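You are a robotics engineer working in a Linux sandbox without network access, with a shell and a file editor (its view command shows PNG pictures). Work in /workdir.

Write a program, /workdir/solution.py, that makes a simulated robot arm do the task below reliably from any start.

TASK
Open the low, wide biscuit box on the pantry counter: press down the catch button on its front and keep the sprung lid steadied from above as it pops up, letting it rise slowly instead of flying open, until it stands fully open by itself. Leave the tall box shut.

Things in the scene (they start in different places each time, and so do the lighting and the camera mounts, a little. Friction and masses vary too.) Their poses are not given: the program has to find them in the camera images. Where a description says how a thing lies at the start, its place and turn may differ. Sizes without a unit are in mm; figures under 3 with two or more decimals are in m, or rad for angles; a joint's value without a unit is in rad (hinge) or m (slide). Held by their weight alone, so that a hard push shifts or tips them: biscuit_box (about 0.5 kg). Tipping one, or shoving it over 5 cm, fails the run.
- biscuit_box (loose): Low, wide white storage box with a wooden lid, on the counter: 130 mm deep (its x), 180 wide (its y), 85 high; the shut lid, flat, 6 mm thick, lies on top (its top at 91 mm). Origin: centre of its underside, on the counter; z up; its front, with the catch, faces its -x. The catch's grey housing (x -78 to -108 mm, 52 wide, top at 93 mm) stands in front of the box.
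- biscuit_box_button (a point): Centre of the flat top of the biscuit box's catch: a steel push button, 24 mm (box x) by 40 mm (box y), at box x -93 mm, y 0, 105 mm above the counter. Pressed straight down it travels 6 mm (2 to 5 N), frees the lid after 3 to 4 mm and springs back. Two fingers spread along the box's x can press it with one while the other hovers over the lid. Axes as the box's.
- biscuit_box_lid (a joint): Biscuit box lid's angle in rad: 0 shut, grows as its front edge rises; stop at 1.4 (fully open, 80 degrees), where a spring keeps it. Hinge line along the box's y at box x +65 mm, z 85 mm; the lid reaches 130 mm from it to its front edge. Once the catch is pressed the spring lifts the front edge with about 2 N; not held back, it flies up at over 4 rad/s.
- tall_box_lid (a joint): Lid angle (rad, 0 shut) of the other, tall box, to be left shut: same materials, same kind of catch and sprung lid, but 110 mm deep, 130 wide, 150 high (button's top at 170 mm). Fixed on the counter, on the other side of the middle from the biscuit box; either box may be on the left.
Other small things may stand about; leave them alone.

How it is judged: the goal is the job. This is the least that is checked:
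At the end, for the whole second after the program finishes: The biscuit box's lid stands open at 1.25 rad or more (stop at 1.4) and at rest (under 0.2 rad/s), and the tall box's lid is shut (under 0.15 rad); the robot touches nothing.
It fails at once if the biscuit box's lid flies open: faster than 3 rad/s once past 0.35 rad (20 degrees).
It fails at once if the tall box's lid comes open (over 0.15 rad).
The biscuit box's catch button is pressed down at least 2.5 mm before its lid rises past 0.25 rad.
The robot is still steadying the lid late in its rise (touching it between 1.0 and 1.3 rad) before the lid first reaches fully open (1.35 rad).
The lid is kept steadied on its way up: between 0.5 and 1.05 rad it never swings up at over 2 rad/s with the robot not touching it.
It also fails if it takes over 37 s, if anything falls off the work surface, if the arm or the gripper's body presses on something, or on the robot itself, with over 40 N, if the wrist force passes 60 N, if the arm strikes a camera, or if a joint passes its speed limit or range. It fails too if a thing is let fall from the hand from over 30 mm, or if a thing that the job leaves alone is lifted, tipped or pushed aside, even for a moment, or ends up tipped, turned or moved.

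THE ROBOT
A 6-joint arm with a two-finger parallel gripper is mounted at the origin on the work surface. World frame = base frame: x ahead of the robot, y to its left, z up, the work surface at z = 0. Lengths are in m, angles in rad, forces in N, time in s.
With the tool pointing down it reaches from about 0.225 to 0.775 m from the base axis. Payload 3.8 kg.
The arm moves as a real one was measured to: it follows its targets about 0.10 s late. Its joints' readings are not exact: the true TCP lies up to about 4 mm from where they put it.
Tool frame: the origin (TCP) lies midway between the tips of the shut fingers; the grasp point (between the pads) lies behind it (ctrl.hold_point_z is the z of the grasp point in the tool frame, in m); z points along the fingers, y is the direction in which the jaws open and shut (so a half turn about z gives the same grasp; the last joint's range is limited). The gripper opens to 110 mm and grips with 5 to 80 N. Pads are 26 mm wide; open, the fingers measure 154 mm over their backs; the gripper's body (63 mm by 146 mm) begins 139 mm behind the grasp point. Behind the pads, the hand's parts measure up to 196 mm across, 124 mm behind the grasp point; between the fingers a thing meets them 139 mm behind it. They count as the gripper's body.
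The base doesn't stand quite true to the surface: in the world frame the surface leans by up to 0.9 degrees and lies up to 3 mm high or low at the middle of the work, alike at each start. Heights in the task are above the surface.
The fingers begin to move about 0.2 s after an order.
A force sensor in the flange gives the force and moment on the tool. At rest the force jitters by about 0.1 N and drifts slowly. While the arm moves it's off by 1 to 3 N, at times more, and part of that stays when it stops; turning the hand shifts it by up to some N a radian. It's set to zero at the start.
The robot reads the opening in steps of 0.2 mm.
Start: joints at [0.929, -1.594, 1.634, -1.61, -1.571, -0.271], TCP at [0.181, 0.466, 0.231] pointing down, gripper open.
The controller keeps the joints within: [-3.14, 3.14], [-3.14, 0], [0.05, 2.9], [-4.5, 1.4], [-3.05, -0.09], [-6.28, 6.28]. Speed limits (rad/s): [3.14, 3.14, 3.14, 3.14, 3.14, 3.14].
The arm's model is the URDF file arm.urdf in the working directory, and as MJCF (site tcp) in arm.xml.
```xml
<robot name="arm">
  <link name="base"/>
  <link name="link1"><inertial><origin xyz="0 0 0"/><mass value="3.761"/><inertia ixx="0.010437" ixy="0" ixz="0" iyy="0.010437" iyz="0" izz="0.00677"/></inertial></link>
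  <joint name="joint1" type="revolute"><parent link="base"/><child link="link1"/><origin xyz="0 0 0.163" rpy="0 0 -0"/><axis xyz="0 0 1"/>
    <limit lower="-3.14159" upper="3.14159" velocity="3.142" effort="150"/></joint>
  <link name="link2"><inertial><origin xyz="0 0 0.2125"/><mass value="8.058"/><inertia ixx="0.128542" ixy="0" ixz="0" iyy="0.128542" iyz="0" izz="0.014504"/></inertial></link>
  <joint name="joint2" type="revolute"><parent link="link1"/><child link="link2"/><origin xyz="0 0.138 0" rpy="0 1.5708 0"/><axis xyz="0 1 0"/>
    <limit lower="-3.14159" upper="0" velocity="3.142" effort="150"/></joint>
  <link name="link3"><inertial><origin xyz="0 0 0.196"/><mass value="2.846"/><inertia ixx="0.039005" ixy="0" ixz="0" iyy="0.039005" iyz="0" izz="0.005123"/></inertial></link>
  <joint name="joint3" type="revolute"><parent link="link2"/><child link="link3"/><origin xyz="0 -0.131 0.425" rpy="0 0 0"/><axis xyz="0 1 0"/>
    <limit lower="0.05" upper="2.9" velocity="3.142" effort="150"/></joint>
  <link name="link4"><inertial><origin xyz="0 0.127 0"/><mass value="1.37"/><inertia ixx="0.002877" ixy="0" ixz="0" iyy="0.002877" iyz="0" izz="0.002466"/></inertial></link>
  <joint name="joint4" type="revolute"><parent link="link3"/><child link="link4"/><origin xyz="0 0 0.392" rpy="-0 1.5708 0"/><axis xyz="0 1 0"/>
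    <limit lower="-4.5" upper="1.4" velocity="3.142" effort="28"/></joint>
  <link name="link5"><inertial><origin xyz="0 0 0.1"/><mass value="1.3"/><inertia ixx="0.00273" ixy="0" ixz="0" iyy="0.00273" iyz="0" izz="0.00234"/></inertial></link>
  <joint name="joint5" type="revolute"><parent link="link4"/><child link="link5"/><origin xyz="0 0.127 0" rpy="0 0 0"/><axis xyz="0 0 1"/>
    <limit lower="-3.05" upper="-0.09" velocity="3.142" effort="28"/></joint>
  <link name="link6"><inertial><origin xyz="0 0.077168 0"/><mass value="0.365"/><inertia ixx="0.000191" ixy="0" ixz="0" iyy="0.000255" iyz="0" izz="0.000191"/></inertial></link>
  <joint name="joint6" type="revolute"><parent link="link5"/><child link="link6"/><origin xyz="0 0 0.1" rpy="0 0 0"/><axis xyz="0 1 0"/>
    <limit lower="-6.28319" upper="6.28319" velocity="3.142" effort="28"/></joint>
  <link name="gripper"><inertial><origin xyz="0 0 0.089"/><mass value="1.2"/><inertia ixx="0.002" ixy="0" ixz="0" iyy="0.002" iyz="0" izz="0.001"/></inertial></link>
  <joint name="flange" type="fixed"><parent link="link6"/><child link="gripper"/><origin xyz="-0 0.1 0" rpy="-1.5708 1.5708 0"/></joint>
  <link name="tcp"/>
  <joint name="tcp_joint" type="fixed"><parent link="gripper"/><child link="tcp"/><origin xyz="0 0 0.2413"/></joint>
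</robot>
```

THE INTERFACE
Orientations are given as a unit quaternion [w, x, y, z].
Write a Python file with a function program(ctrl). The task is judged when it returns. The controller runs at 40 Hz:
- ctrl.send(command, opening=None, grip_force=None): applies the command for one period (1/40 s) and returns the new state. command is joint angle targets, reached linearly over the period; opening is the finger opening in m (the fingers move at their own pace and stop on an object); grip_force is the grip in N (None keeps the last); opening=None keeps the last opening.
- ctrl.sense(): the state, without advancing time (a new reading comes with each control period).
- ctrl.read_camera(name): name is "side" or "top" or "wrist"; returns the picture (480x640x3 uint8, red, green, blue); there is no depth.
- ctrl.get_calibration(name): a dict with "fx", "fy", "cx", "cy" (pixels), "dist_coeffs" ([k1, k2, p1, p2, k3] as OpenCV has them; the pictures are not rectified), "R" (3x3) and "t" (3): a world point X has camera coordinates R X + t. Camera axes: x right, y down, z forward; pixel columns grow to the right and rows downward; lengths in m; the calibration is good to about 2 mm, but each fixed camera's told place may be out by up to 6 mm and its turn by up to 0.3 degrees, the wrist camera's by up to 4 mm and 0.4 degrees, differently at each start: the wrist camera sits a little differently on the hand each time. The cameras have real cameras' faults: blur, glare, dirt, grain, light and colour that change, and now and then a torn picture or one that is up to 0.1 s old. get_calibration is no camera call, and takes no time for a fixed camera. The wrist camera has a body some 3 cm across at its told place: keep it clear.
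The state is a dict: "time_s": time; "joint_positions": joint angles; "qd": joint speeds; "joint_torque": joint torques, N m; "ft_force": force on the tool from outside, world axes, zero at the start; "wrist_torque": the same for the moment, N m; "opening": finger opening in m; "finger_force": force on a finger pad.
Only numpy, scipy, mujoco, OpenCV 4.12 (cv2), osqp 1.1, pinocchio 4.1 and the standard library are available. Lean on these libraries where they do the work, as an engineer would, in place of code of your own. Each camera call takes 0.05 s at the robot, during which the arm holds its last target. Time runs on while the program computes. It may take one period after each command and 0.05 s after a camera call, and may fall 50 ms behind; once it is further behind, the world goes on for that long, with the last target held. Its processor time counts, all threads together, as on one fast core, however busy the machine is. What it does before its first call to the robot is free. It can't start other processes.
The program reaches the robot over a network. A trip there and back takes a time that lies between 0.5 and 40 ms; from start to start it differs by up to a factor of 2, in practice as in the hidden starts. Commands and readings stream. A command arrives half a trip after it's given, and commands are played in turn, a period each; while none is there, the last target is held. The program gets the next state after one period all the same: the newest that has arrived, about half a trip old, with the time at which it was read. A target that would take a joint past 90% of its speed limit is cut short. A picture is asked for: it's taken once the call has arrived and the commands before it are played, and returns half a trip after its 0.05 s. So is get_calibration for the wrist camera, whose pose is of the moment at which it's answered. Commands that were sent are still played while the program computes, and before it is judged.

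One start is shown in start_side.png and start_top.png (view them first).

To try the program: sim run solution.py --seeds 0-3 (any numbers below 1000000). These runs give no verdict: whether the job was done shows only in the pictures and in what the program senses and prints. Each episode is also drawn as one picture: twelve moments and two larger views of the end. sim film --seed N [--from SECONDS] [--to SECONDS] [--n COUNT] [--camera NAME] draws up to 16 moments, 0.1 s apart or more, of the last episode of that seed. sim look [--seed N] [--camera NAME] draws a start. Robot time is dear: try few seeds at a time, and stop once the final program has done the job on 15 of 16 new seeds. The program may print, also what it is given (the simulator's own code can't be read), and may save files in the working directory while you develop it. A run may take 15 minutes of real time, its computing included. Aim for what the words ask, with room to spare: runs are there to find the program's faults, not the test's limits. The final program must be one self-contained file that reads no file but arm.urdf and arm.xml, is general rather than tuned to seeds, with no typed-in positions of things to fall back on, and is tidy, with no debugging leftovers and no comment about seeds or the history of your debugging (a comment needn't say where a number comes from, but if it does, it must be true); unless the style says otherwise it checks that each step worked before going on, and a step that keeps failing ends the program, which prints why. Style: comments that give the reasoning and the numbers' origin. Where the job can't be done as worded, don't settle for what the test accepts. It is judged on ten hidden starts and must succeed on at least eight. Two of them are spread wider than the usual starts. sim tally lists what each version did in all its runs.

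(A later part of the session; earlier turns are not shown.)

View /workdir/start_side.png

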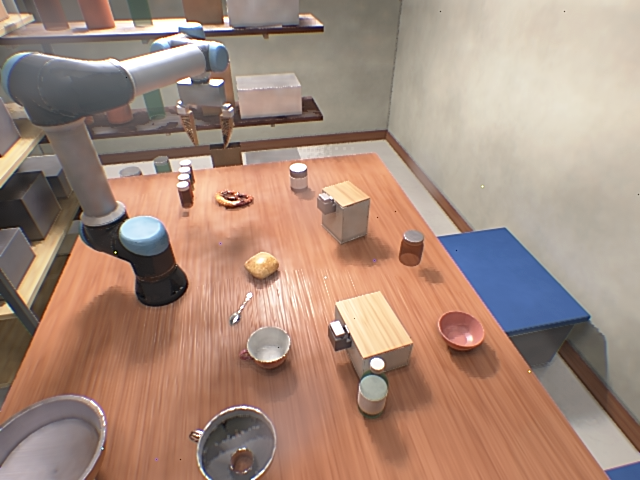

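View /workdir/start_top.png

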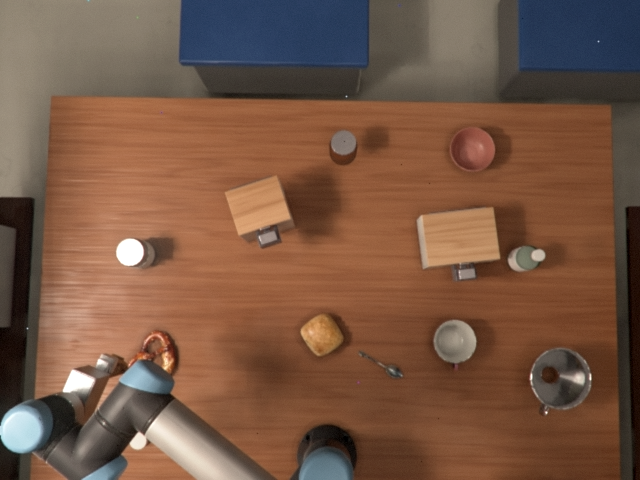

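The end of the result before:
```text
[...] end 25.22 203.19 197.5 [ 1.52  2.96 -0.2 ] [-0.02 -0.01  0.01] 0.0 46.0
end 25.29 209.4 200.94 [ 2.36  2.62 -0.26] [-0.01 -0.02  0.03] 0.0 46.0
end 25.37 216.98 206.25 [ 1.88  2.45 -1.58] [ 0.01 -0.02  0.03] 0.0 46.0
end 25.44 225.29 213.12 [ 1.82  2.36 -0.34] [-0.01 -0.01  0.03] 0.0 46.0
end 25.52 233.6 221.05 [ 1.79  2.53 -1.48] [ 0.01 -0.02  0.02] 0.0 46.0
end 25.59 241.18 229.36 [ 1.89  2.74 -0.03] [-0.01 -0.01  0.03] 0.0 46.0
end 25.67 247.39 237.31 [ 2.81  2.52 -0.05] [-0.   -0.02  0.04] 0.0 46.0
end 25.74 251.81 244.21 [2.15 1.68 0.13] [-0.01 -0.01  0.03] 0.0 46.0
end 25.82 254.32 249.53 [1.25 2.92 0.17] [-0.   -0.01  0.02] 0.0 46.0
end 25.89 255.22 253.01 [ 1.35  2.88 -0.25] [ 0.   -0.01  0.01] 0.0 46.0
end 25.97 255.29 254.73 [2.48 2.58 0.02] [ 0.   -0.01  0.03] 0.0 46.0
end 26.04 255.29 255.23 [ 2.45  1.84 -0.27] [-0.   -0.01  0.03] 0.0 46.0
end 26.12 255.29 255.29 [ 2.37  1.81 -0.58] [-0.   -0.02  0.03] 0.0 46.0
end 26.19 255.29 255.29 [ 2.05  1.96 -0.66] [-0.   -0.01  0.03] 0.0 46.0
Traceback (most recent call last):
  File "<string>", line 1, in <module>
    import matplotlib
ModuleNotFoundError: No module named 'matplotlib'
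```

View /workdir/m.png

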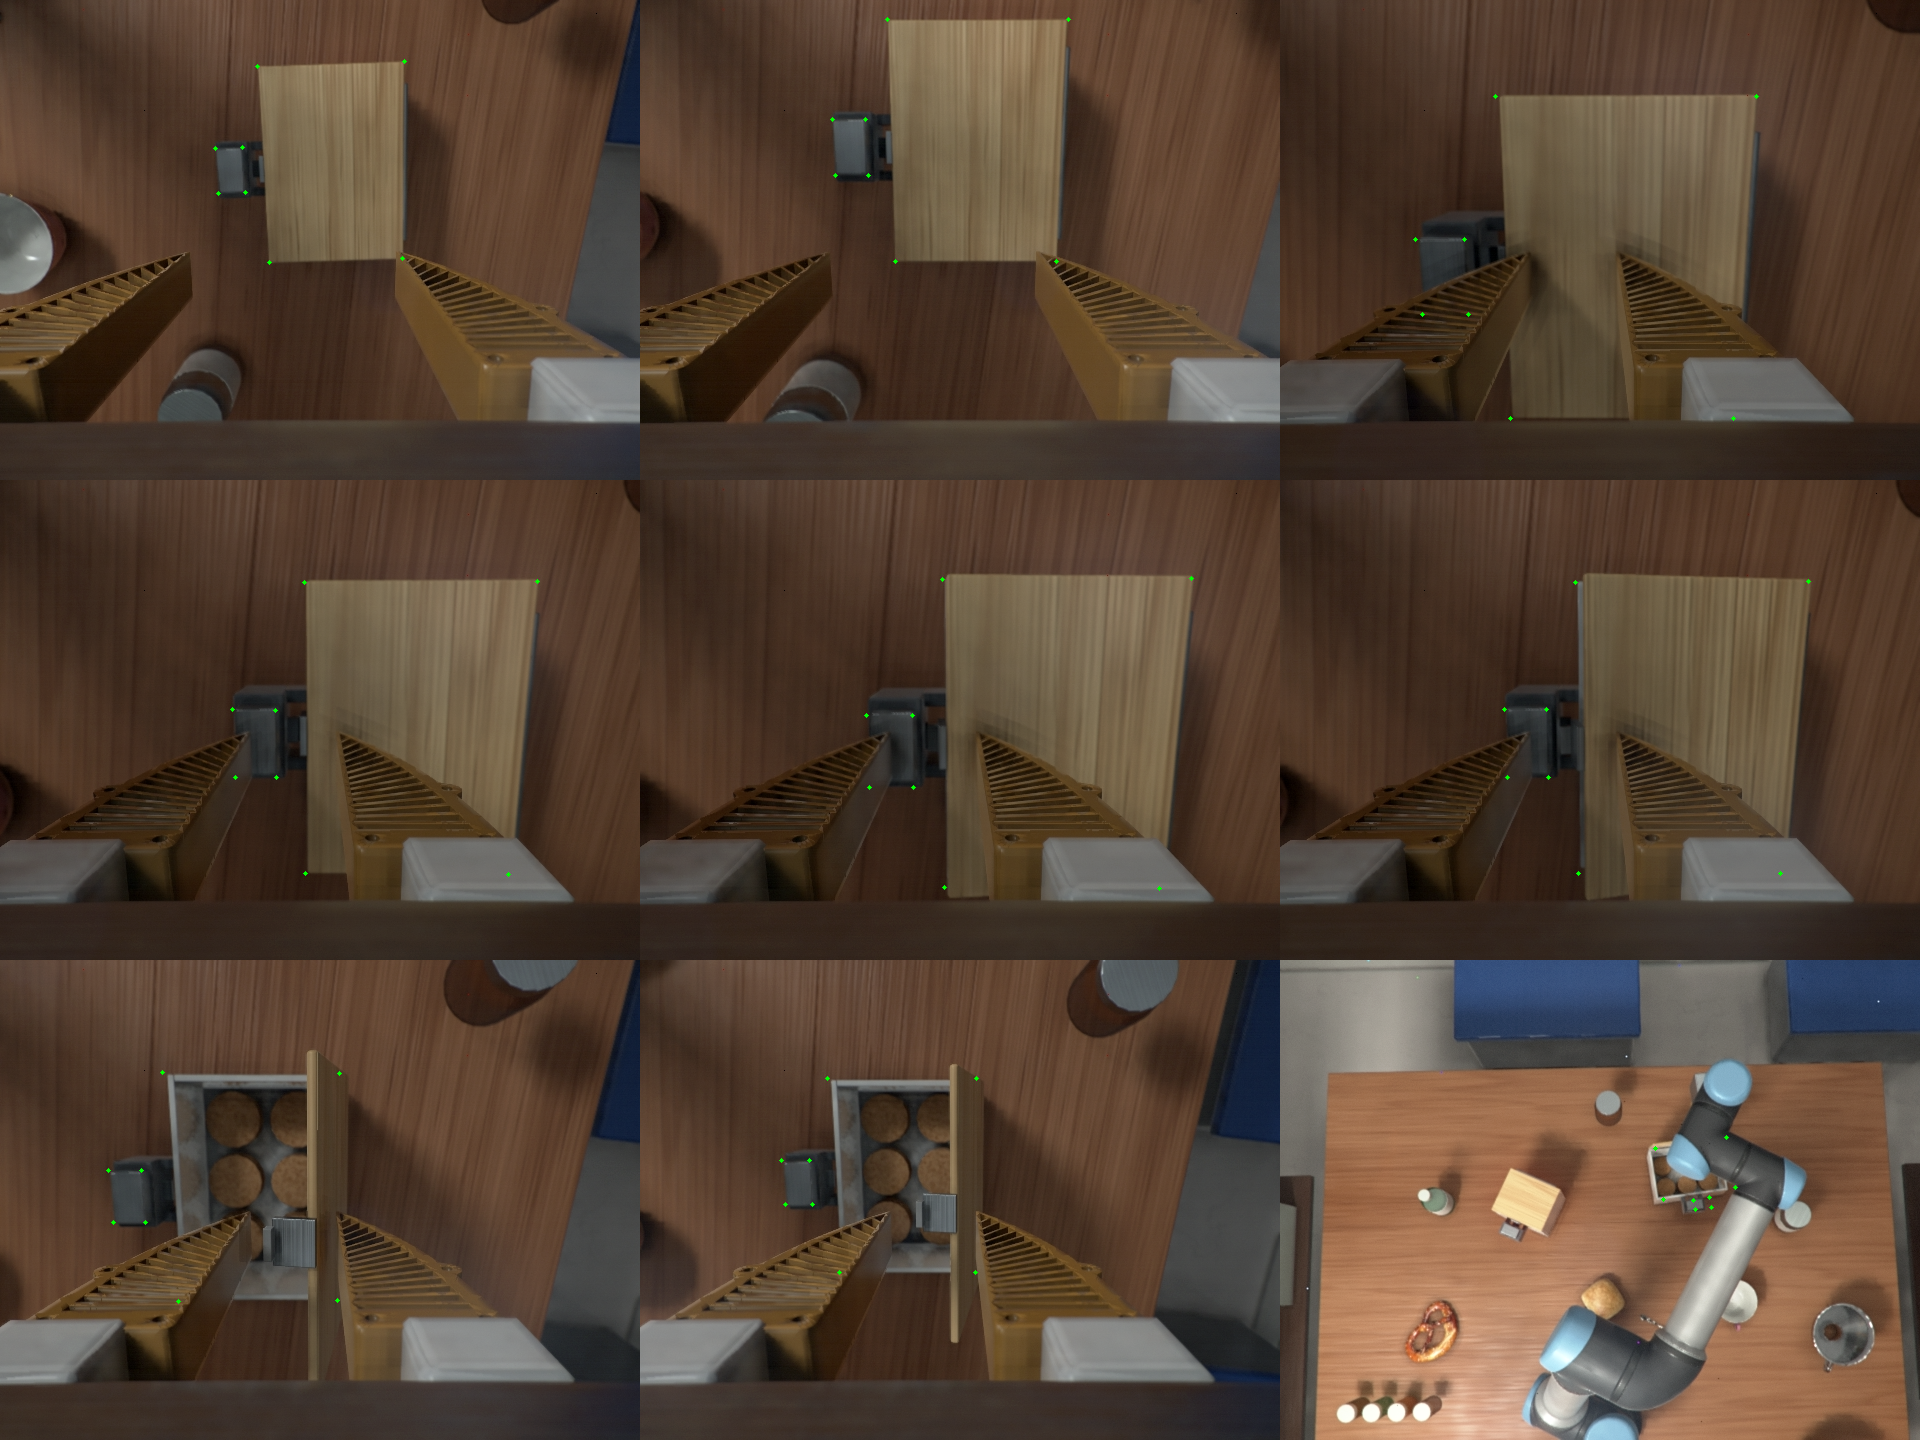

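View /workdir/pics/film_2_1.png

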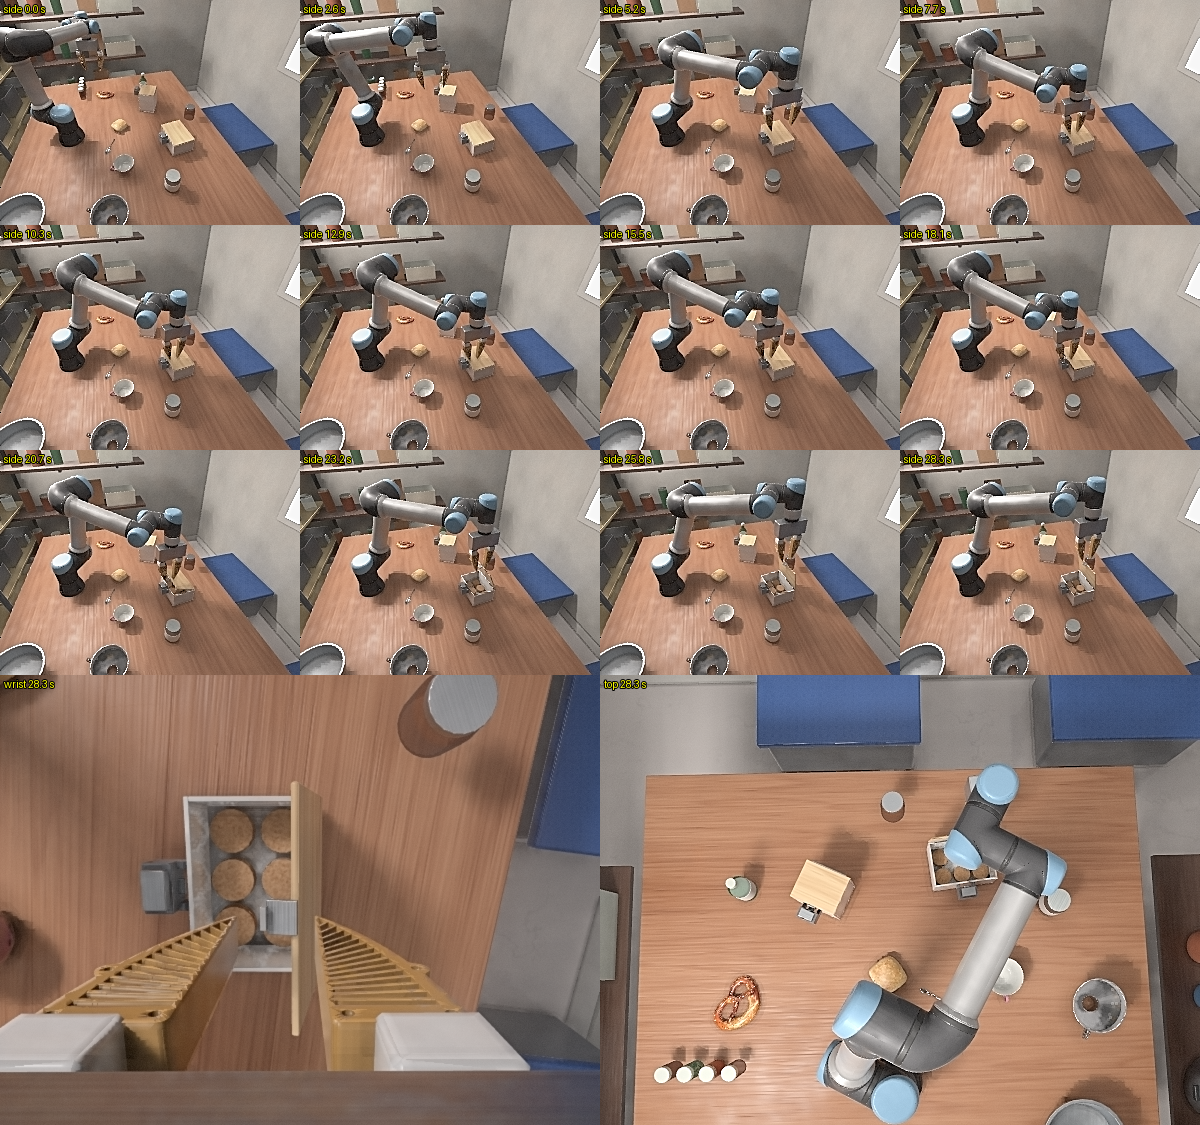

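```bash
cd /workdir; cat > solution.py <<'E'
"""Open the low biscuit box and let its sprung lid rise slowly under a finger.

The hand points straight down throughout, its jaws spread along the box's x.
  1. The top camera finds the box to a centimetre or two.
  2. The wrist camera confirms that it is the low box and places it to a few mm.
  3. The front finger feels for the button and presses it; the lid pops up
     about 9 mm against the rear finger.
  4. The rear finger follows the lid's arc until the lid stays behind on its stop.

A box pose is [x, y, z, yaw] of the box's origin in the world. Units: m, rad, N, s.
"""
import os

import cv2
import mujoco
import numpy as np
from scipy.ndimage import gaussian_filter1d
from scipy.optimize import least_squares
from scipy.spatial.transform import Rotation

cv2.setNumThreads(1)  # processor time is charged for all threads together

DT = 1 / 40

# The biscuit box in its own frame, from the task's description.
DEPTH, WIDTH = 0.130, 0.180
LID_TOP, LID_THICKNESS = 0.091, 0.006
HINGE_X, HINGE_Z = 0.065, 0.085
BUTTON_X, BUTTON_TOP = -0.093, 0.105
LID_STOP = 1.4

# Fingertips stay above this between the boxes: 80 mm over the tall box's button.
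TRAVEL_Z = 0.25
# TCP in the box frame for wrist pictures. The camera sits 65 mm to one side of
# the TCP, so it is then over the lid, which shows whole above the fingers.
VIEWPOINT = np.array([-0.020, -0.075, TRAVEL_Z])

FULL_OPENING = 0.110
# With the front finger on the button, this puts the rear one about 23 mm in from
# the lid's edge: well clear of the wrist camera's error (4 mm and 0.4 degrees),
# yet far from the hinge, where the lid would push harder on the loose box.
PRESS_OPENING = 0.050
# The latch tongue sticks out some 25 mm under the lid's edge (seen in the wrist
# picture) and swings up between the fingers, so they spread during the rise.
RISE_OPENING = 0.080
TIP_THICKNESS = 0.003  # the fingers taper almost to an edge
PRESS_X = BUTTON_X + (TIP_THICKNESS + PRESS_OPENING) / 2  # TCP, box frame
LID_RADIUS = HINGE_X - (PRESS_X + PRESS_OPENING / 2)  # hinge to rear fingertip

# The arm is 0.1 s late, so at this speed it overruns a contact by about 0.7 mm.
FEEL_SPEED = 0.006
# Commanded travel past first touch. A measured 0.8 mm of it goes into the give of
# finger and arm, which leaves 4.9: between release (4 at most) and bottom (6).
PRESS_DEPTH = 0.0057
# The button overhangs the box by 28 mm, so about 0.5 kg * g * 65 / 28 = 11 N on it
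# would tip the box. Button and lid together need 7 N at most.
PRESS_LIMIT = 8.5
BUTTON_TOUCH = 1.0  # half the least force that moves the button
LID_TOUCH = 0.25  # the lid's push was measured at 1.7 N low down, 0.7 N at its stop
RISE_SPEED = 0.3  # rad/s, a tenth of what counts as flying open
CHECK_ANGLE = 0.22  # at this lid angle the front finger is 9 mm clear of the button


class StepFailed(Exception):
    """A step did not work; the message says why."""


def rot_z(angle):
    return Rotation.from_euler("z", angle).as_matrix()


def to_world(box, points):
    return np.asarray(points) @ rot_z(box[3]).T + box[:3]


def hand_rotation(box):
    """Fingers down and jaws along the box's x, the way round nearest the start's."""
    return rot_z(box[3]) @ np.array([[0.0, -1, 0], [-1, 0, 0], [0, 0, -1]])


def eased(duration):
    """Minimum-jerk progress from 0 to 1, a value for each control period."""
    u = np.linspace(0, 1, int(np.ceil(duration / DT)) + 1)[1:]
    return u**3 * (10 - 15 * u + 6 * u**2)


# ------------------------------------------------------------------------ the arm


class Arm:
    """Streams targets. q, pos and rot are the last target, not the readings."""

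    def __init__(self, ctrl):
        folder = os.path.dirname(os.path.abspath(__file__))
        path = "arm.xml" if os.path.exists("arm.xml") else os.path.join(folder, "arm.xml")
        self.model = mujoco.MjModel.from_xml_path(path)
        self.data = mujoco.MjData(self.model)
        self.ctrl = ctrl
        self.state = ctrl.sense()
        self.q = np.array(self.state["joint_positions"])
        self.pos, self.rot = self.forward(self.q)

    def forward(self, q):
        self.data.qpos[:] = q
        mujoco.mj_kinematics(self.model, self.data)
        tcp = self.data.site("tcp")
        return tcp.xpos.copy(), tcp.xmat.reshape(3, 3).copy()

    def inverse(self, pos, rot):
        """Newton steps from the last target, kept short to stay on its branch."""
        q, jac = self.q.copy(), np.zeros((6, 6))
        low, high = self.model.jnt_range.T
        for _ in range(100):
            at, turned = self.forward(q)
            error = np.r_[pos - at, cv2.Rodrigues(rot @ turned.T)[0].ravel()]
            if np.linalg.norm(error) < 2e-5:
                return q
            mujoco.mj_comPos(self.model, self.data)
            mujoco.mj_jacSite(self.model, self.data, jac[:3], jac[3:], self.model.site("tcp").id)
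            step = np.linalg.solve(jac.T @ jac + 1e-5 * np.eye(6), jac.T @ error)
            q = np.clip(q + step * min(1, 0.2 / np.abs(step).max()), low, high)
        raise StepFailed(f"the point {pos.round(3)} is out of reach")

    def send(self, q, opening=None):
        self.q = q
        self.pos, self.rot = self.forward(q)
        self.state = self.ctrl.send(q, opening)

    def step(self, pos, opening=None):
        self.send(self.inverse(pos, self.rot), opening)

    def hold(self, duration):
        for _ in range(round(duration / DT)):
            self.send(self.q)

    def line(self, pos, duration, opening=None):
        """Move the TCP in a straight line without turning the hand."""
        start = self.pos
        for u in eased(duration):
            self.step(start + u * (pos - start), opening)

    def swing(self, pos, rot, opening=None):
        """Move in joint space; a minimum-jerk move peaks at 1.875 times its mean
        speed, so a mean of 0.8 rad/s stays under half the joints' limit."""
        start, goal = self.q, self.inverse(pos, rot)
        for u in eased(max(0.5, np.abs(goal - start).max() / 0.8)):
            self.send(start + u * (goal - start), opening)

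    def tcp(self):
        """Where the joint readings put the TCP."""
        return self.forward(self.state["joint_positions"])[0]

    def finger_load(self):
        """Total contact force on the fingers. Against the wrist sensor the pad
        reading was found to be half of it, and it is free of that sensor's 1 to
        3 N error in motion, which would hide the lid altogether."""
        return 2 * self.state["finger_force"]


# ------------------------------------------------------------------------- seeing


class View:
    """A calibrated picture that can be sampled at world points."""

    def __init__(self, picture, calibration):
        c = calibration
        self.matrix = np.array([[c["fx"], 0, c["cx"]], [0, c["fy"], c["cy"]], [0, 0, 1]])
        self.distortion = np.array(c["dist_coeffs"], float)
        self.rvec = cv2.Rodrigues(np.array(c["R"], float))[0]
        self.tvec = np.array(c["t"], float)
        # Differences of logarithms hardly change with the light's strength or colour;
        # the offset keeps down the grain in dark parts. Channels: brightness,
        # yellowness (lid against the redder counter), greyness (catch against wood).
        red, green, blue = cv2.split(np.log(picture.astype(np.float32) + 20))
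        self.features = cv2.merge([green, 3 * (green - red), 2 * (blue - red)])

    @classmethod
    def take(cls, ctrl, camera):
        """The median of three pictures, which outvotes a torn or an old one."""
        pictures = [ctrl.read_camera(camera) for _ in range(3)]
        return cls(np.sort(pictures, axis=0)[1], ctrl.get_calibration(camera))

    def project(self, points):
        pixels = cv2.projectPoints(points.reshape(-1, 3), self.rvec, self.tvec,
                                   self.matrix, self.distortion)[0]
        return pixels.reshape(*points.shape[:-1], 2)

    def sample(self, points):
        return cv2.remap(self.features, self.project(points).astype(np.float32), None,
                         cv2.INTER_LINEAR, borderMode=cv2.BORDER_REPLICATE)


def box_scores(plan, cell):
    """How much each cell of a plan view (rows along the box's x, columns along
    its y) looks like the centre of the biscuit box's lid. The box scores about 1."""

    def cells(length):
        return round(length / cell)

    def at(image, x, y):
        return np.roll(image, (-cells(x), -cells(y)), (0, 1))

    def edge(gradient, window):
        # Averaging along the edge cancels wood grain. Saturating (at the contrast
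        # of a faint lid edge) keeps one bright edge from outweighing the others.
        size = np.sqrt(cv2.transform(cv2.blur(gradient, window) ** 2, np.ones((1, 3))))
        return size / (size + 0.15)

    across_x = edge(cv2.Sobel(plan, -1, 0, 1, ksize=1), (cells(WIDTH / 3) | 1, 1))
    across_y = edge(cv2.Sobel(plan, -1, 1, 0, ksize=1), (1, cells(DEPTH / 3) | 1))
    # Each side is scored in thirds and the weakest third counts for half, so the
    # tall box's smaller lid, which can match only a corner, scores low.
    thirds = [part for side in (-1, 1) for k in (-1, 0, 1) for part in (
        at(across_x, side * DEPTH / 2, k * WIDTH / 3),
        at(across_y, k * DEPTH / 3, side * WIDTH / 2))]
    outline = (np.mean(thirds, axis=0) + np.min(thirds, axis=0)) / 2

    # The 24 by 40 mm button is greyer than the counter beside it and the lid behind it.
    grey = cv2.blur(plan[..., 2].copy(), (cells(0.040) | 1, cells(0.024) | 1))
    around = [at(grey, BUTTON_X + x, y) for x, y in ((0, 0.055), (0, -0.055), (0.055, 0))]
    catch = at(grey, BUTTON_X, 0) - np.max(around, axis=0)
    return outline + 0.4 * catch / (np.abs(catch) + 0.2)


def search(view, centre, radius, cell, yaws, count):
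    """The best `count` distinct box poses in a square about `centre` (a point on
    the counter), best first."""
    n = int(radius / cell)
    axis = np.arange(-n, n + 1) * cell
    x, y = np.meshgrid(axis, axis, indexing="ij")
    plan = view.sample(np.dstack([x, y, np.full_like(x, LID_TOP)]) + centre)
    plan = cv2.GaussianBlur(plan, (0, 0), 0.7)

    peaks = []
    for yaw in yaws:
        turned = cv2.warpAffine(plan, cv2.getRotationMatrix2D((n, n), np.degrees(yaw), 1),
                                plan.shape[:2], flags=cv2.INTER_LINEAR | cv2.WARP_INVERSE_MAP,
                                borderMode=cv2.BORDER_REPLICATE)
        scores = box_scores(turned, cell)
        for _ in range(count):
            _, score, _, (column, row) = cv2.minMaxLoc(scores)
            place = rot_z(yaw) @ [axis[row], axis[column], 0] + centre
            peaks.append((score, np.r_[place, yaw]))
            cv2.circle(scores, (column, row), round(DEPTH / cell), -1, cv2.FILLED)

    poses = []
    for _, pose in sorted(peaks, key=lambda peak: -peak[0]):
        if all(np.linalg.norm(pose[:2] - other[:2]) > DEPTH for other in poses):
            poses.append(pose)
    return poses[:count]


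def fit_lid(view, box):
    """Refine a pose on the lid's front and side edges; the rear one is left out, as
    the hinge runs close along it. The lid's apparent width gives the height.
    Returns the pose and the share of the worst edge that lies within 1.5 pixels."""
    along = np.linspace(-0.42, 0.42, 16)  # stops short of the corners
    points = np.array([[-DEPTH / 2, u * WIDTH, LID_TOP] for u in along]
                      + [[u * DEPTH, s * WIDTH / 2, LID_TOP] for s in (-1, 1) for u in along])
    normals = np.repeat([[-1.0, 0, 0], [0, -1, 0], [0, 1, 0]], len(along), axis=0)
    tangents = np.cross(normals, [0, 0, 1])

    for reach in (0.008, 0.003):  # a wide look for the edges, then a narrow one
        offsets = np.arange(-reach, reach, 0.00025)
        lines = points[:, None] + normals[:, None] * offsets[:, None]
        profiles = np.mean([view.sample(to_world(box, lines + shift * tangents[:, None]))
                            for shift in np.linspace(-0.004, 0.004, 7)], axis=0)
        slopes = gaussian_filter1d(profiles, 2.5, axis=1, order=1, mode="nearest")
        steepest = offsets[np.linalg.norm(slopes, axis=2).argmax(axis=1)]
        on_edge = points + normals * steepest[:, None]
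        seen = view.project(to_world(box, on_edge))
        outward = view.project(to_world(box, on_edge + 0.001 * normals)) - seen
        outward /= np.linalg.norm(outward, axis=1, keepdims=True)

        def misses(pose):
            return np.sum((view.project(to_world(pose, points)) - seen) * outward, axis=1)

        fit = least_squares(misses, box, loss="cauchy", f_scale=0.7,
                            x_scale=[0.001, 0.001, 0.001, 0.01])
        box = fit.x
    return box, (np.abs(fit.fun) < 1.5).reshape(3, -1).mean(axis=1).min()


def measure_box(arm, box):
    """Place the box with the wrist camera, from two pictures that agree."""
    fits = []
    # The viewpoint shifts each time, which moves glare and lens dirt off the edges.
    for shift in (0, 0.025, -0.025, 0.045):
        arm.swing(to_world(box, VIEWPOINT + [shift, 0, 0]), hand_rotation(box), FULL_OPENING)
        arm.hold(0.3)  # the arm's 0.1 s lag, a picture's 0.1 s age, and settling
        view = View.take(arm.ctrl, "wrist")
        guess, = search(view, box[:3], 0.17, 0.002, box[3] + np.radians(np.arange(-8, 9, 2)), 1)
        fit, support = fit_lid(view, guess)
        # The stated errors of counter, arm and camera add up to some 15 mm in
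        # height; the tall box's narrower lid would seem over 50 mm too low.
        if support < 0.5 or abs(fit[2]) > 0.025:
            continue
        for other in fits:
            if np.linalg.norm(fit[:3] - other[:3]) < 0.004 and abs(fit[3] - other[3]) < 0.03:
                return (fit + other) / 2
        fits.append(fit)
        box = fit
    raise StepFailed("the wrist camera could not make out the biscuit box's lid")


def find_box(arm):
    """Search the space in front of the arm, then check the likeliest places closely."""
    # Cells of one pixel (2.5 mm); half a 3 degree step moves a lid's corner about as far.
    guesses = search(View.take(arm.ctrl, "top"), np.array([0.5, 0, 0]), 0.55, 0.0025,
                     np.radians(np.arange(-90, 91, 3)), 3)
    arm.line(np.r_[arm.pos[:2], TRAVEL_Z + 0.03], 0.5)
    for guess in guesses:
        try:
            return measure_box(arm, guess)
        except StepFailed as why:
            print(f"no biscuit box at {guess[:2].round(3)}: {why}")
    raise StepFailed("the biscuit box was not found")


# ------------------------------------------------------------------------ opening


def steadying_point(box, angle, opening):
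    """The TCP at which the rear fingertip lies on the lid's top at this lid angle.
    The tip keeps to one spot on the lid, so it does not drag the box."""
    x = HINGE_X - LID_RADIUS * np.cos(angle) + LID_THICKNESS * np.sin(angle)
    z = HINGE_Z + LID_RADIUS * np.sin(angle) + LID_THICKNESS * np.cos(angle)
    return to_world(box, [x - opening / 2, 0, z])


def press_catch(arm, box):
    """Press the button and check that the lid has come up against the rear finger.
    Returns the box's pose with its height corrected by touch."""
    # Start 11 mm above the button, twice the wrist camera's error. Give up 8 mm
    # below it, before a finger that has missed meets the housing 12 mm down.
    above = to_world(box, [PRESS_X, 0, BUTTON_TOP + 0.011])
    arm.swing(np.r_[above[:2], arm.pos[2]], hand_rotation(box), PRESS_OPENING)
    arm.line(above, 1.0)
    arm.hold(0.25)
    if abs(arm.state["opening"] - PRESS_OPENING) > 0.003 or arm.finger_load() > LID_TOUCH:
        raise StepFailed("the fingers are not free and spread above the catch")

    down = np.array([0, 0, -FEEL_SPEED * DT])
    while arm.finger_load() < BUTTON_TOUCH:
        if arm.tcp()[2] < box[2] + BUTTON_TOP - 0.008:
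            raise StepFailed("the finger did not meet the button")
        arm.step(arm.pos + down)
    touch_z = arm.tcp()[2]
    box = np.array([box[0], box[1], touch_z - BUTTON_TOP, box[3]])

    while arm.pos[2] > touch_z - PRESS_DEPTH and arm.finger_load() < PRESS_LIMIT:
        arm.step(arm.pos + down)
    arm.hold(0.3)  # for the arm to catch up and the lid to pop
    print(f"pressed {1000 * (touch_z - arm.tcp()[2]):.1f} mm past first touch "
          f"with {arm.finger_load():.1f} N")

    # Once the front finger is off the button, only a freed lid can load the fingers.
    arm.line(steadying_point(box, CHECK_ANGLE, PRESS_OPENING), 0.6)
    arm.hold(0.2)
    if not feels_lid(arm):
        raise StepFailed("the lid stayed shut after the press")
    return box


def feels_lid(arm):
    """Whether the lid bears on the finger, waiting up to 0.5 s for it to catch up."""
    for _ in range(round(0.5 / DT)):
        if arm.finger_load() > LID_TOUCH:
            return True
        arm.hold(DT)
    return False


def release_catch(arm, box):
    """Up to three tries, which is what fits into the 37 s allowed."""
    for attempt in range(3):
        if attempt:
            arm.line(np.r_[arm.pos[:2], box[2] + TRAVEL_Z], 0.8)
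            box = measure_box(arm, box)
        try:
            return press_catch(arm, box)
        except StepFailed as why:
            print(f"press {attempt + 1} failed: {why}")
    raise StepFailed("the catch did not release in three tries")


def guide_lid(arm, box):
    """Let the lid rise under the rear finger, and carry on until it is left behind."""
    # 6 mm of error in the box's place is 0.06 rad on this arc. So the lid has to be
    # felt up to 0.15 rad short of its stop, and is surely free 0.15 rad past it.
    margin = 0.15
    angle, last_touch = CHECK_ANGLE, CHECK_ANGLE
    while angle < LID_STOP + margin:
        angle += RISE_SPEED * DT
        opening = np.interp(angle, [CHECK_ANGLE, 0.7], [PRESS_OPENING, RISE_OPENING])
        arm.step(steadying_point(box, angle, opening), opening)
        if angle < LID_STOP - margin and not feels_lid(arm):
            raise StepFailed(f"lost touch with the lid at {angle:.2f} rad")
        if arm.finger_load() > PRESS_LIMIT:
            raise StepFailed(f"the fingers are caught on something at {angle:.2f} rad")
        if arm.finger_load() > LID_TOUCH:
            last_touch = angle - 0.1 * RISE_SPEED  # the arm is 0.1 s behind its target
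    arm.hold(0.3)
    if arm.finger_load() > LID_TOUCH:
        raise StepFailed("the lid still bears on the finger past its stop")
    print(f"the lid was steadied up to about {last_touch:.2f} rad and now stands by itself")


def withdraw(arm):
    """Straight up, the lid passing between the fingers; it stands some 30 mm above
    their tips."""
    arm.line(arm.pos + [0, 0, 0.06], 1.0)
    arm.hold(0.3)
    if arm.finger_load() > LID_TOUCH:
        raise StepFailed("the fingers still touch something after withdrawing")


def program(ctrl):
    arm = Arm(ctrl)
    try:
        box = find_box(arm)
        print(f"biscuit box at {box[:3].round(4)}, turned {np.degrees(box[3]):.1f} degrees")
        box = release_catch(arm, box)
        guide_lid(arm, box)
        withdraw(arm)
    except StepFailed as why:
        # The arm stays where it is: backing off could let a freed lid fly open.
        print(f"stopped: {why}")
E
cat > wrap.txt <<'E'

import pickle
_program=program
class Spy:
    def __init__(s,c): s.c=c; s.log=[]; s.pics=[]; s.ims=[]
    def sense(s): return s.c.sense()
    def send(s,q,o=None):
        st=s.c.send(q,o); s.log.append(dict(st,q=q)); return st
    def read_camera(s,n):
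        im=s.c.read_camera(n); s.ims.append(im); return im
    def get_calibration(s,n):
        c=s.c.get_calibration(n); s.pics.append((n,s.ims,c)); s.ims=[]; return c
_fit=fit_lid; _press=press_catch; G={}
def fit_lid(v,b):
    r=_fit(v,b); print('  fit',r[0].round(4),r[1]); return r
def press_catch(arm,b):
    G['box']=b; r=_press(arm,b); print('  touch dz',round(1000*(r[2]-b[2]),1)); View.take(arm.ctrl,'wrist'); return r
def program(ctrl):
    s=Spy(ctrl); _program(s); View.take(s,'wrist')
    n=s.pics[0][1][0].sum()%100000; print(n)
    pickle.dump((s.log,s.pics,G),open(f'data/s_{n}.pkl','wb'))
E
cat > t2.py <<'E'
from solution import *
class C:
    def sense(s): return dict(joint_positions=[0.929,-1.594,1.634,-1.61,-1.571,-0.271])
    def send(s,q,o=None): s.L.append(q); return s.sense()
zmin=9;vmax=0;fail=[]
for x in(.35,.45,.55,.65,.7):
  for y in(-.38,-.2,0,.2,.38):
    for yaw in(-.9,0,.9):
        c=C();c.L=[];a=Arm(c);b=np.array([x,y,0,yaw])
        try:
            a.line(np.r_[a.pos[:2],.28],.5); n=len(c.L)
            for sh in(0,.025):a.swing(to_world(b,VIEWPOINT+[sh,0,0]),hand_rotation(b))
            zmin=min(zmin,min(a.forward(q)[0][2] for q in c.L[n:]))
            ab=to_world(b,[PRESS_X,0,.116]);a.swing(np.r_[ab[:2],a.pos[2]],hand_rotation(b));a.line(ab,1.)
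            a.line(steadying_point(b,.22,.08),.6)
            for th in np.arange(.22,1.55,.0075):a.step(steadying_point(b,th,.08))
            a.line(a.pos+[0,0,.06],1.)
            vmax=max(vmax,np.abs(np.diff(c.L,axis=0)).max()*40)
        except StepFailed as e: fail.append((x,y,yaw))
print(zmin,vmax,fail)
E
python3 t2.py; cat solution.py wrap.txt > dev.py; sim run dev.py --seeds 9,11,39,41
```

```text
0.24999126557240142 1.499709288344615 [(0.65, -0.38, 0.9), (0.7, -0.38, -0.9), (0.7, -0.38, 0), (0.7, -0.38, 0.9), (0.7, 0.38, 0), (0.7, 0.38, 0.9)]
seed 9: ran (18.87 s, 0.71 s of it while the program computed)
  peaks (forces smoothed over 0.04 s; joint_speed as a share of its limit): {'wrist_N': 6.1, 'joint_speed': 0.47}
  printed:
      fit [ 0.5594 -0.0738  0.0013  0.1098] 1.0
      fit [ 0.5593 -0.074   0.0008  0.1101] 1.0
    biscuit box at [ 0.5593 -0.0739  0.0011], turned 6.3 degrees
    pressed 5.4 mm past first touch with 5.7 N
      touch dz 0.7
    the lid was steadied up to about 1.38 rad and now stands by itself
    63523
seed 11: ran (17.16 s, 0.71 s of it while the program computed)
  peaks (forces smoothed over 0.04 s; joint_speed as a share of its limit): {'wrist_N': 6.46, 'joint_speed': 0.46}
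  printed:
      fit [ 0.3898  0.2868 -0.0039 -0.1525] 1.0
      fit [ 0.3897  0.2863 -0.0043 -0.1547] 1.0
    biscuit box at [ 0.3898  0.2865 -0.0041], turned -8.8 degrees
    pressed 5.5 mm past first touch with 6.1 N
      touch dz 3.2
    the lid was steadied up to about 1.37 rad and now stands by itself
    76793
seed 39: ran (18.32 s, 0.68 s of it while the program computed)
  peaks (forces smoothed over 0.04 s; joint_speed as a share of its limit): {'wrist_N': 6.33, 'joint_speed': 0.47}
  printed:
      fit [ 0.518  -0.1348 -0.0006 -0.2206] 1.0
      fit [ 5.179e-01 -1.352e-01 -4.000e-04 -2.219e-01] 1.0
    biscuit box at [ 5.179e-01 -1.350e-01 -5.000e-04], turned -12.7 degrees
    pressed 5.5 mm past first touch with 6.0 N
      touch dz 2.1
    the lid was steadied up to about 1.38 rad and now stands by itself
    32992
seed 41: ran (18.97 s, 0.76 s of it while the program computed)
  peaks (forces smoothed over 0.04 s; joint_speed as a share of its limit): {'wrist_N': 6.18, 'joint_speed': 0.47}
  printed:
      fit [0.6119 0.194  0.0026 0.3762] 1.0
      fit [0.6117 0.1937 0.0022 0.3769] 1.0
    biscuit box at [0.6118 0.1938 0.0024], turned 21.6 degrees
    pressed 5.4 mm past first touch with 5.8 N
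      touch dz -1.3
    the lid was steadied up to about 1.39 rad and now stands by itself
    92829
seed 9 drawn, picture: /workdir/pics/film_6_9.png
seed 11 drawn, picture: /workdir/pics/film_6_11.png
seed 39 drawn, picture: /workdir/pics/film_6_39.png
seed 41 drawn, picture: /workdir/pics/film_6_41.png
4 run
```

```bash
cd /workdir; cat > v2.py <<'E'
import pickle,sys
from solution import *
rows=[]
for n in sys.argv[1:]:
    log,pics,G=pickle.load(open(f'data/s_{n}.pkl','rb')); T=[]
    for nm,ims,c in (pics[1],pics[-2],pics[-1]):
        im=np.sort(ims,0)[1]; v=View(im,c); im=im[...,::-1].copy()
        P=to_world(G['box'],[[-.065,-.09,.085],[.065,-.09,.085],[.065,.09,.085],[-.065,.09,.085],[-.081,.02,.105],[-.081,-.02,.105],[-.105,.02,.105],[-.105,-.02,.105]])
        for q in v.project(P): cv2.circle(im,tuple(q.round().astype(int).tolist()),2,(0,255,0),-1)
        T.append(im)
    rows.append(np.hstack(T))
    f=np.array([2*l['finger_force'] for l in log]); i=np.argmax(f>0.5)
    print(n,f[i-2:i+70:2].round(1).tolist()); print('  rise',f[i+70::10].round(2).tolist(), 'noise',f[:i-5].max())
cv2.imwrite('m.png',np.vstack(rows))
E
python3 v2.py 63523 76793 32992 92829; sim film --seed 11 --from 8 --to 16 --n 16 --camera side
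```

View /workdir/m.png

```text
63523 [0.1, 1.2, 2.5, 2.8, 3.0, 3.1, 3.2, 3.4, 3.5, 3.6, 3.8, 3.9, 2.5, 3.5, 4.8, 5.0, 5.2, 5.3, 5.5, 5.6, 5.7, 5.7, 5.7, 5.7, 5.7, 5.7, 5.7, 5.5, 5.2, 4.7, 4.0, 3.0, 1.7, 1.7, 1.7, 1.7]
  rise [1.69, 1.7, 1.4, 1.32, 1.25, 1.19, 1.12, 1.06, 1.05, 1.01, 0.94, 0.89, 0.84, 0.79, 0.74, 0.69, 0.65, 0.0, 0.0, 0.0, 0.0, 0.0, 0.0, 0.0, 0.0, 0.0] noise 0.0
76793 [0.0, 0.9, 2.2, 3.0, 3.1, 3.2, 3.4, 3.5, 3.6, 3.8, 3.9, 4.0, 4.3, 3.9, 5.1, 5.3, 5.4, 5.6, 5.7, 5.9, 6.0, 6.0, 6.1, 6.1, 6.1, 6.1, 6.1, 5.8, 5.7, 5.3, 4.7, 3.8, 2.8, 1.9, 1.9, 1.9]
  rise [1.92, 1.95, 1.64, 1.55, 1.47, 1.38, 1.31, 1.24, 1.21, 1.17, 1.08, 1.01, 0.93, 0.86, 0.79, 0.73, 0.68, 0.0, 0.0, 0.0, 0.0, 0.0, 0.0, 0.0, 0.0, 0.0] noise 0.0
32992 [0.0, 0.9, 2.2, 3.0, 3.1, 3.2, 3.3, 3.5, 3.6, 3.8, 3.9, 4.1, 4.3, 4.6, 5.0, 5.2, 5.3, 5.5, 5.6, 5.8, 5.9, 6.0, 6.0, 6.0, 6.0, 6.0, 6.0, 5.8, 5.6, 5.2, 4.6, 3.7, 2.8, 1.8, 1.8, 1.8]
  rise [1.87, 1.89, 1.61, 1.52, 1.45, 1.38, 1.31, 1.25, 1.21, 1.17, 1.1, 1.03, 0.97, 0.91, 0.86, 0.79, 0.74, 0.0, 0.0, 0.0, 0.0, 0.0, 0.0, 0.0, 0.0, 0.0] noise 0.0
92829 [0.0, 0.7, 2.0, 2.8, 3.0, 3.1, 3.2, 3.4, 3.5, 3.6, 3.8, 3.9, 4.0, 1.5, 4.7, 5.0, 5.1, 5.3, 5.4, 5.6, 5.7, 5.8, 5.8, 5.8, 5.8, 5.8, 5.8, 5.6, 5.4, 5.0, 4.4, 3.6, 2.5, 1.7, 1.7, 1.7]
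  rise [1.74, 1.78, 1.48, 1.39, 1.32, 1.25, 1.19, 1.14, 1.11, 1.09, 1.02, 0.97, 0.92, 0.87, 0.82, 0.78, 0.74, 0.01, 0.0, 0.0, 0.0, 0.0, 0.0, 0.0, 0.0, 0.0] noise 0.0
picture: /workdir/pics/part_1_11.png
```

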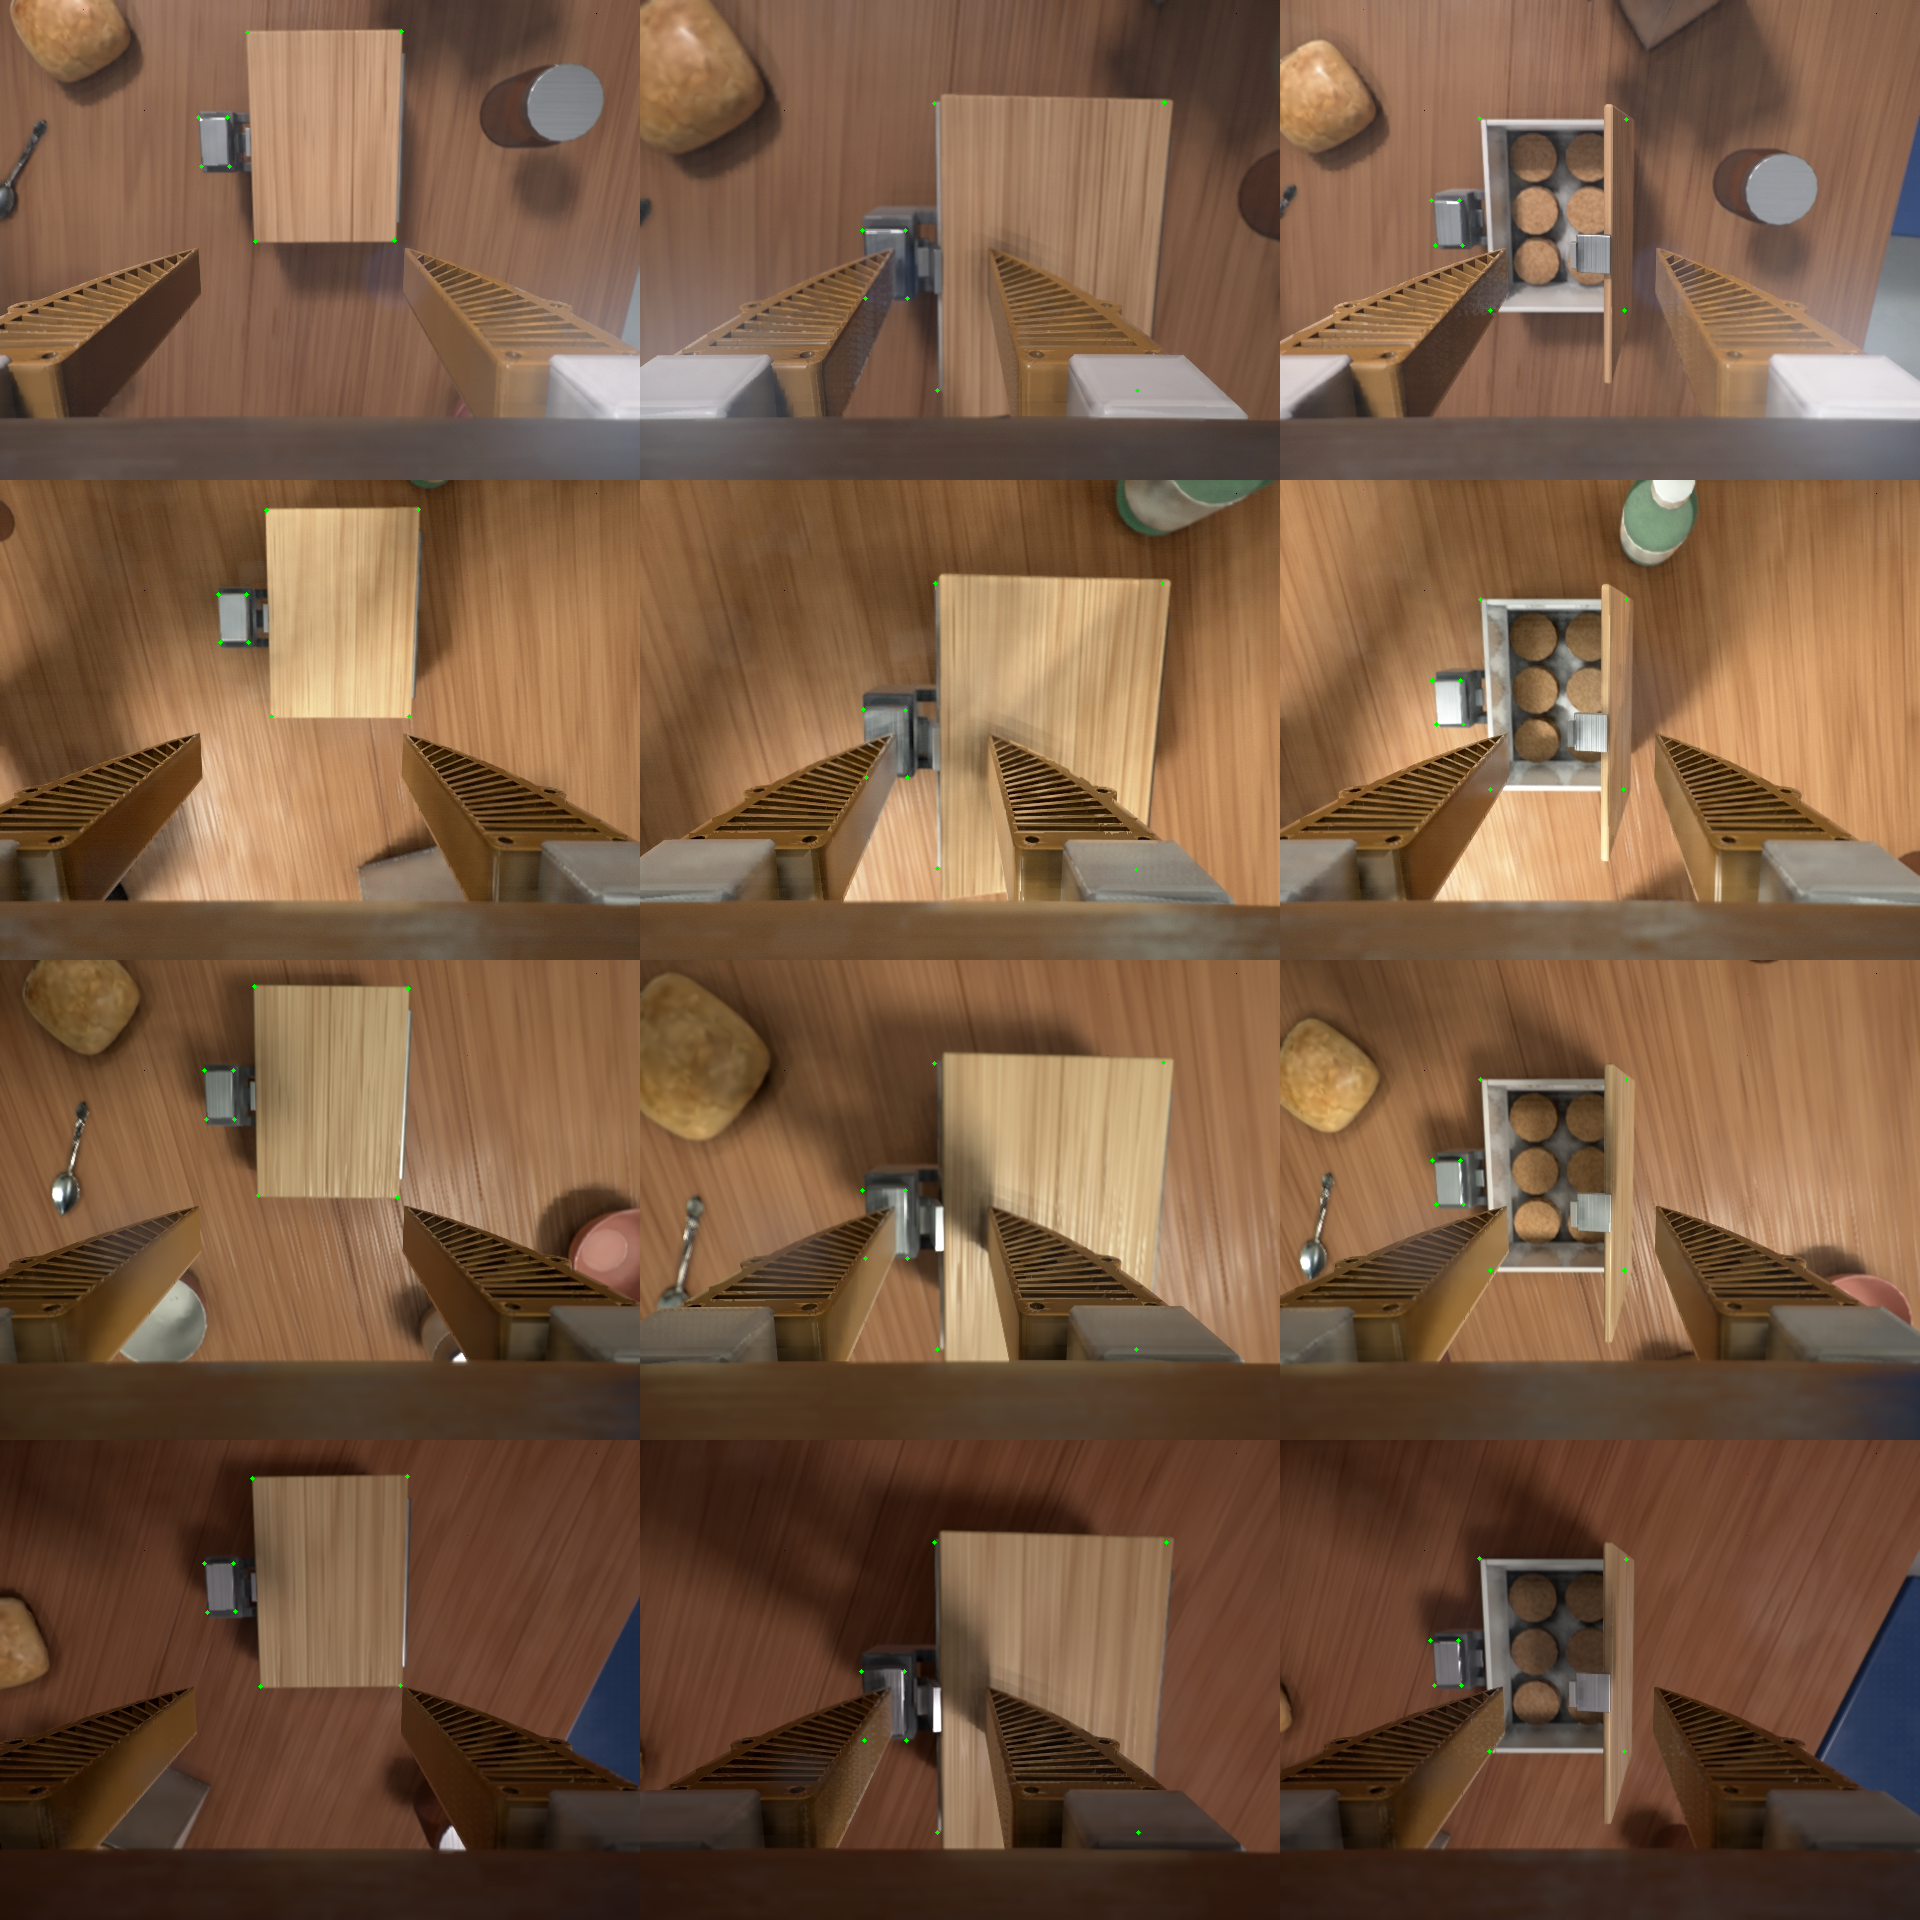

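```bash
cd /workdir; python3 - <<'E'
s=open('solution.py').read()
def r(a,b):
    global s
    assert a in s,a; s=s.replace(a,b)
r('import os\n\n','')
r('''        folder = os.path.dirname(os.path.abspath(__file__))
        path = "arm.xml" if os.path.exists("arm.xml") else os.path.join(folder, "arm.xml")
''','')
r('from_xml_path(path)','from_xml_path("arm.xml")')
r('''A measured 0.8 mm of it goes into the give of
# finger and arm, which leaves 4.9: between release (4 at most) and bottom (6).''','''By the force traces about 0.7 mm goes into the
# give of finger and arm, which leaves 5: between release (4 at most) and bottom (6).''')
r("measured at 1.7 N low down, 0.7 N at its stop","measured at about 1.8 N low down, 0.7 N at its stop")
r("some 30 mm above","some 25 mm above")
open('solution.py','w').write(s)
E
cat solution.py wrap.txt - > dev.py <<'E'
_search=search
def search(v,c,r,cell,y,n):
    o=_search(v,c,r,cell,y,n)
    if n==3: print(o); o=[o[1],o[0],o[2]]
    return o
_p2=press_catch; N=[0]
def press_catch(arm,b):
    global PRESS_DEPTH
    PRESS_DEPTH=0.002 if N[0]==0 else 0.0057; N[0]+=1
    return _p2(arm,b)
E
sim run dev.py --seeds 12
```

```text
seed 12: ran (31.71 s, 0.68 s of it while the program computed)
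  peaks (forces smoothed over 0.04 s; joint_speed as a share of its limit): {'wrist_N': 6.13, 'joint_speed': 0.47}
  printed:
    [array([ 0.5520531 , -0.13480254,  0.        , -0.15707963]), array([0.4375, 0.345 , 0.    , 0.    ]), array([0.1018856 , 0.51118604, 0.        , 0.10471976])]
      fit [ 0.4342  0.3365 -0.0034  0.006 ] 0.5
      fit [ 0.4282  0.3372 -0.0071  0.0089] 0.4375
      fit [ 0.4403  0.3387 -0.0031  0.0122] 0.5625
      fit [ 0.4225  0.3363 -0.0057  0.0074] 0.4375
    no biscuit box at [0.438 0.345]: the wrist camera could not make out the biscuit box's lid
      fit [ 0.5501 -0.1415  0.0034 -0.1461] 1.0
      fit [ 0.5499 -0.1417  0.0033 -0.1463] 1.0
    biscuit box at [ 0.55   -0.1416  0.0034], turned -8.4 degrees
    pressed 1.8 mm past first touch with 3.4 N
    press 1 failed: the lid stayed shut after the press
      fit [ 0.55   -0.1415  0.0037 -0.1473] 1.0
      fit [ 0.55   -0.1418  0.0034 -0.1464] 1.0
    pressed 5.5 mm past first touch with 5.8 N
      touch dz -1.8
    the lid was steadied up to about 1.41 rad and now stands by itself
    84538
seed 12 drawn, picture: /workdir/pics/film_7_12.png
1 run
```

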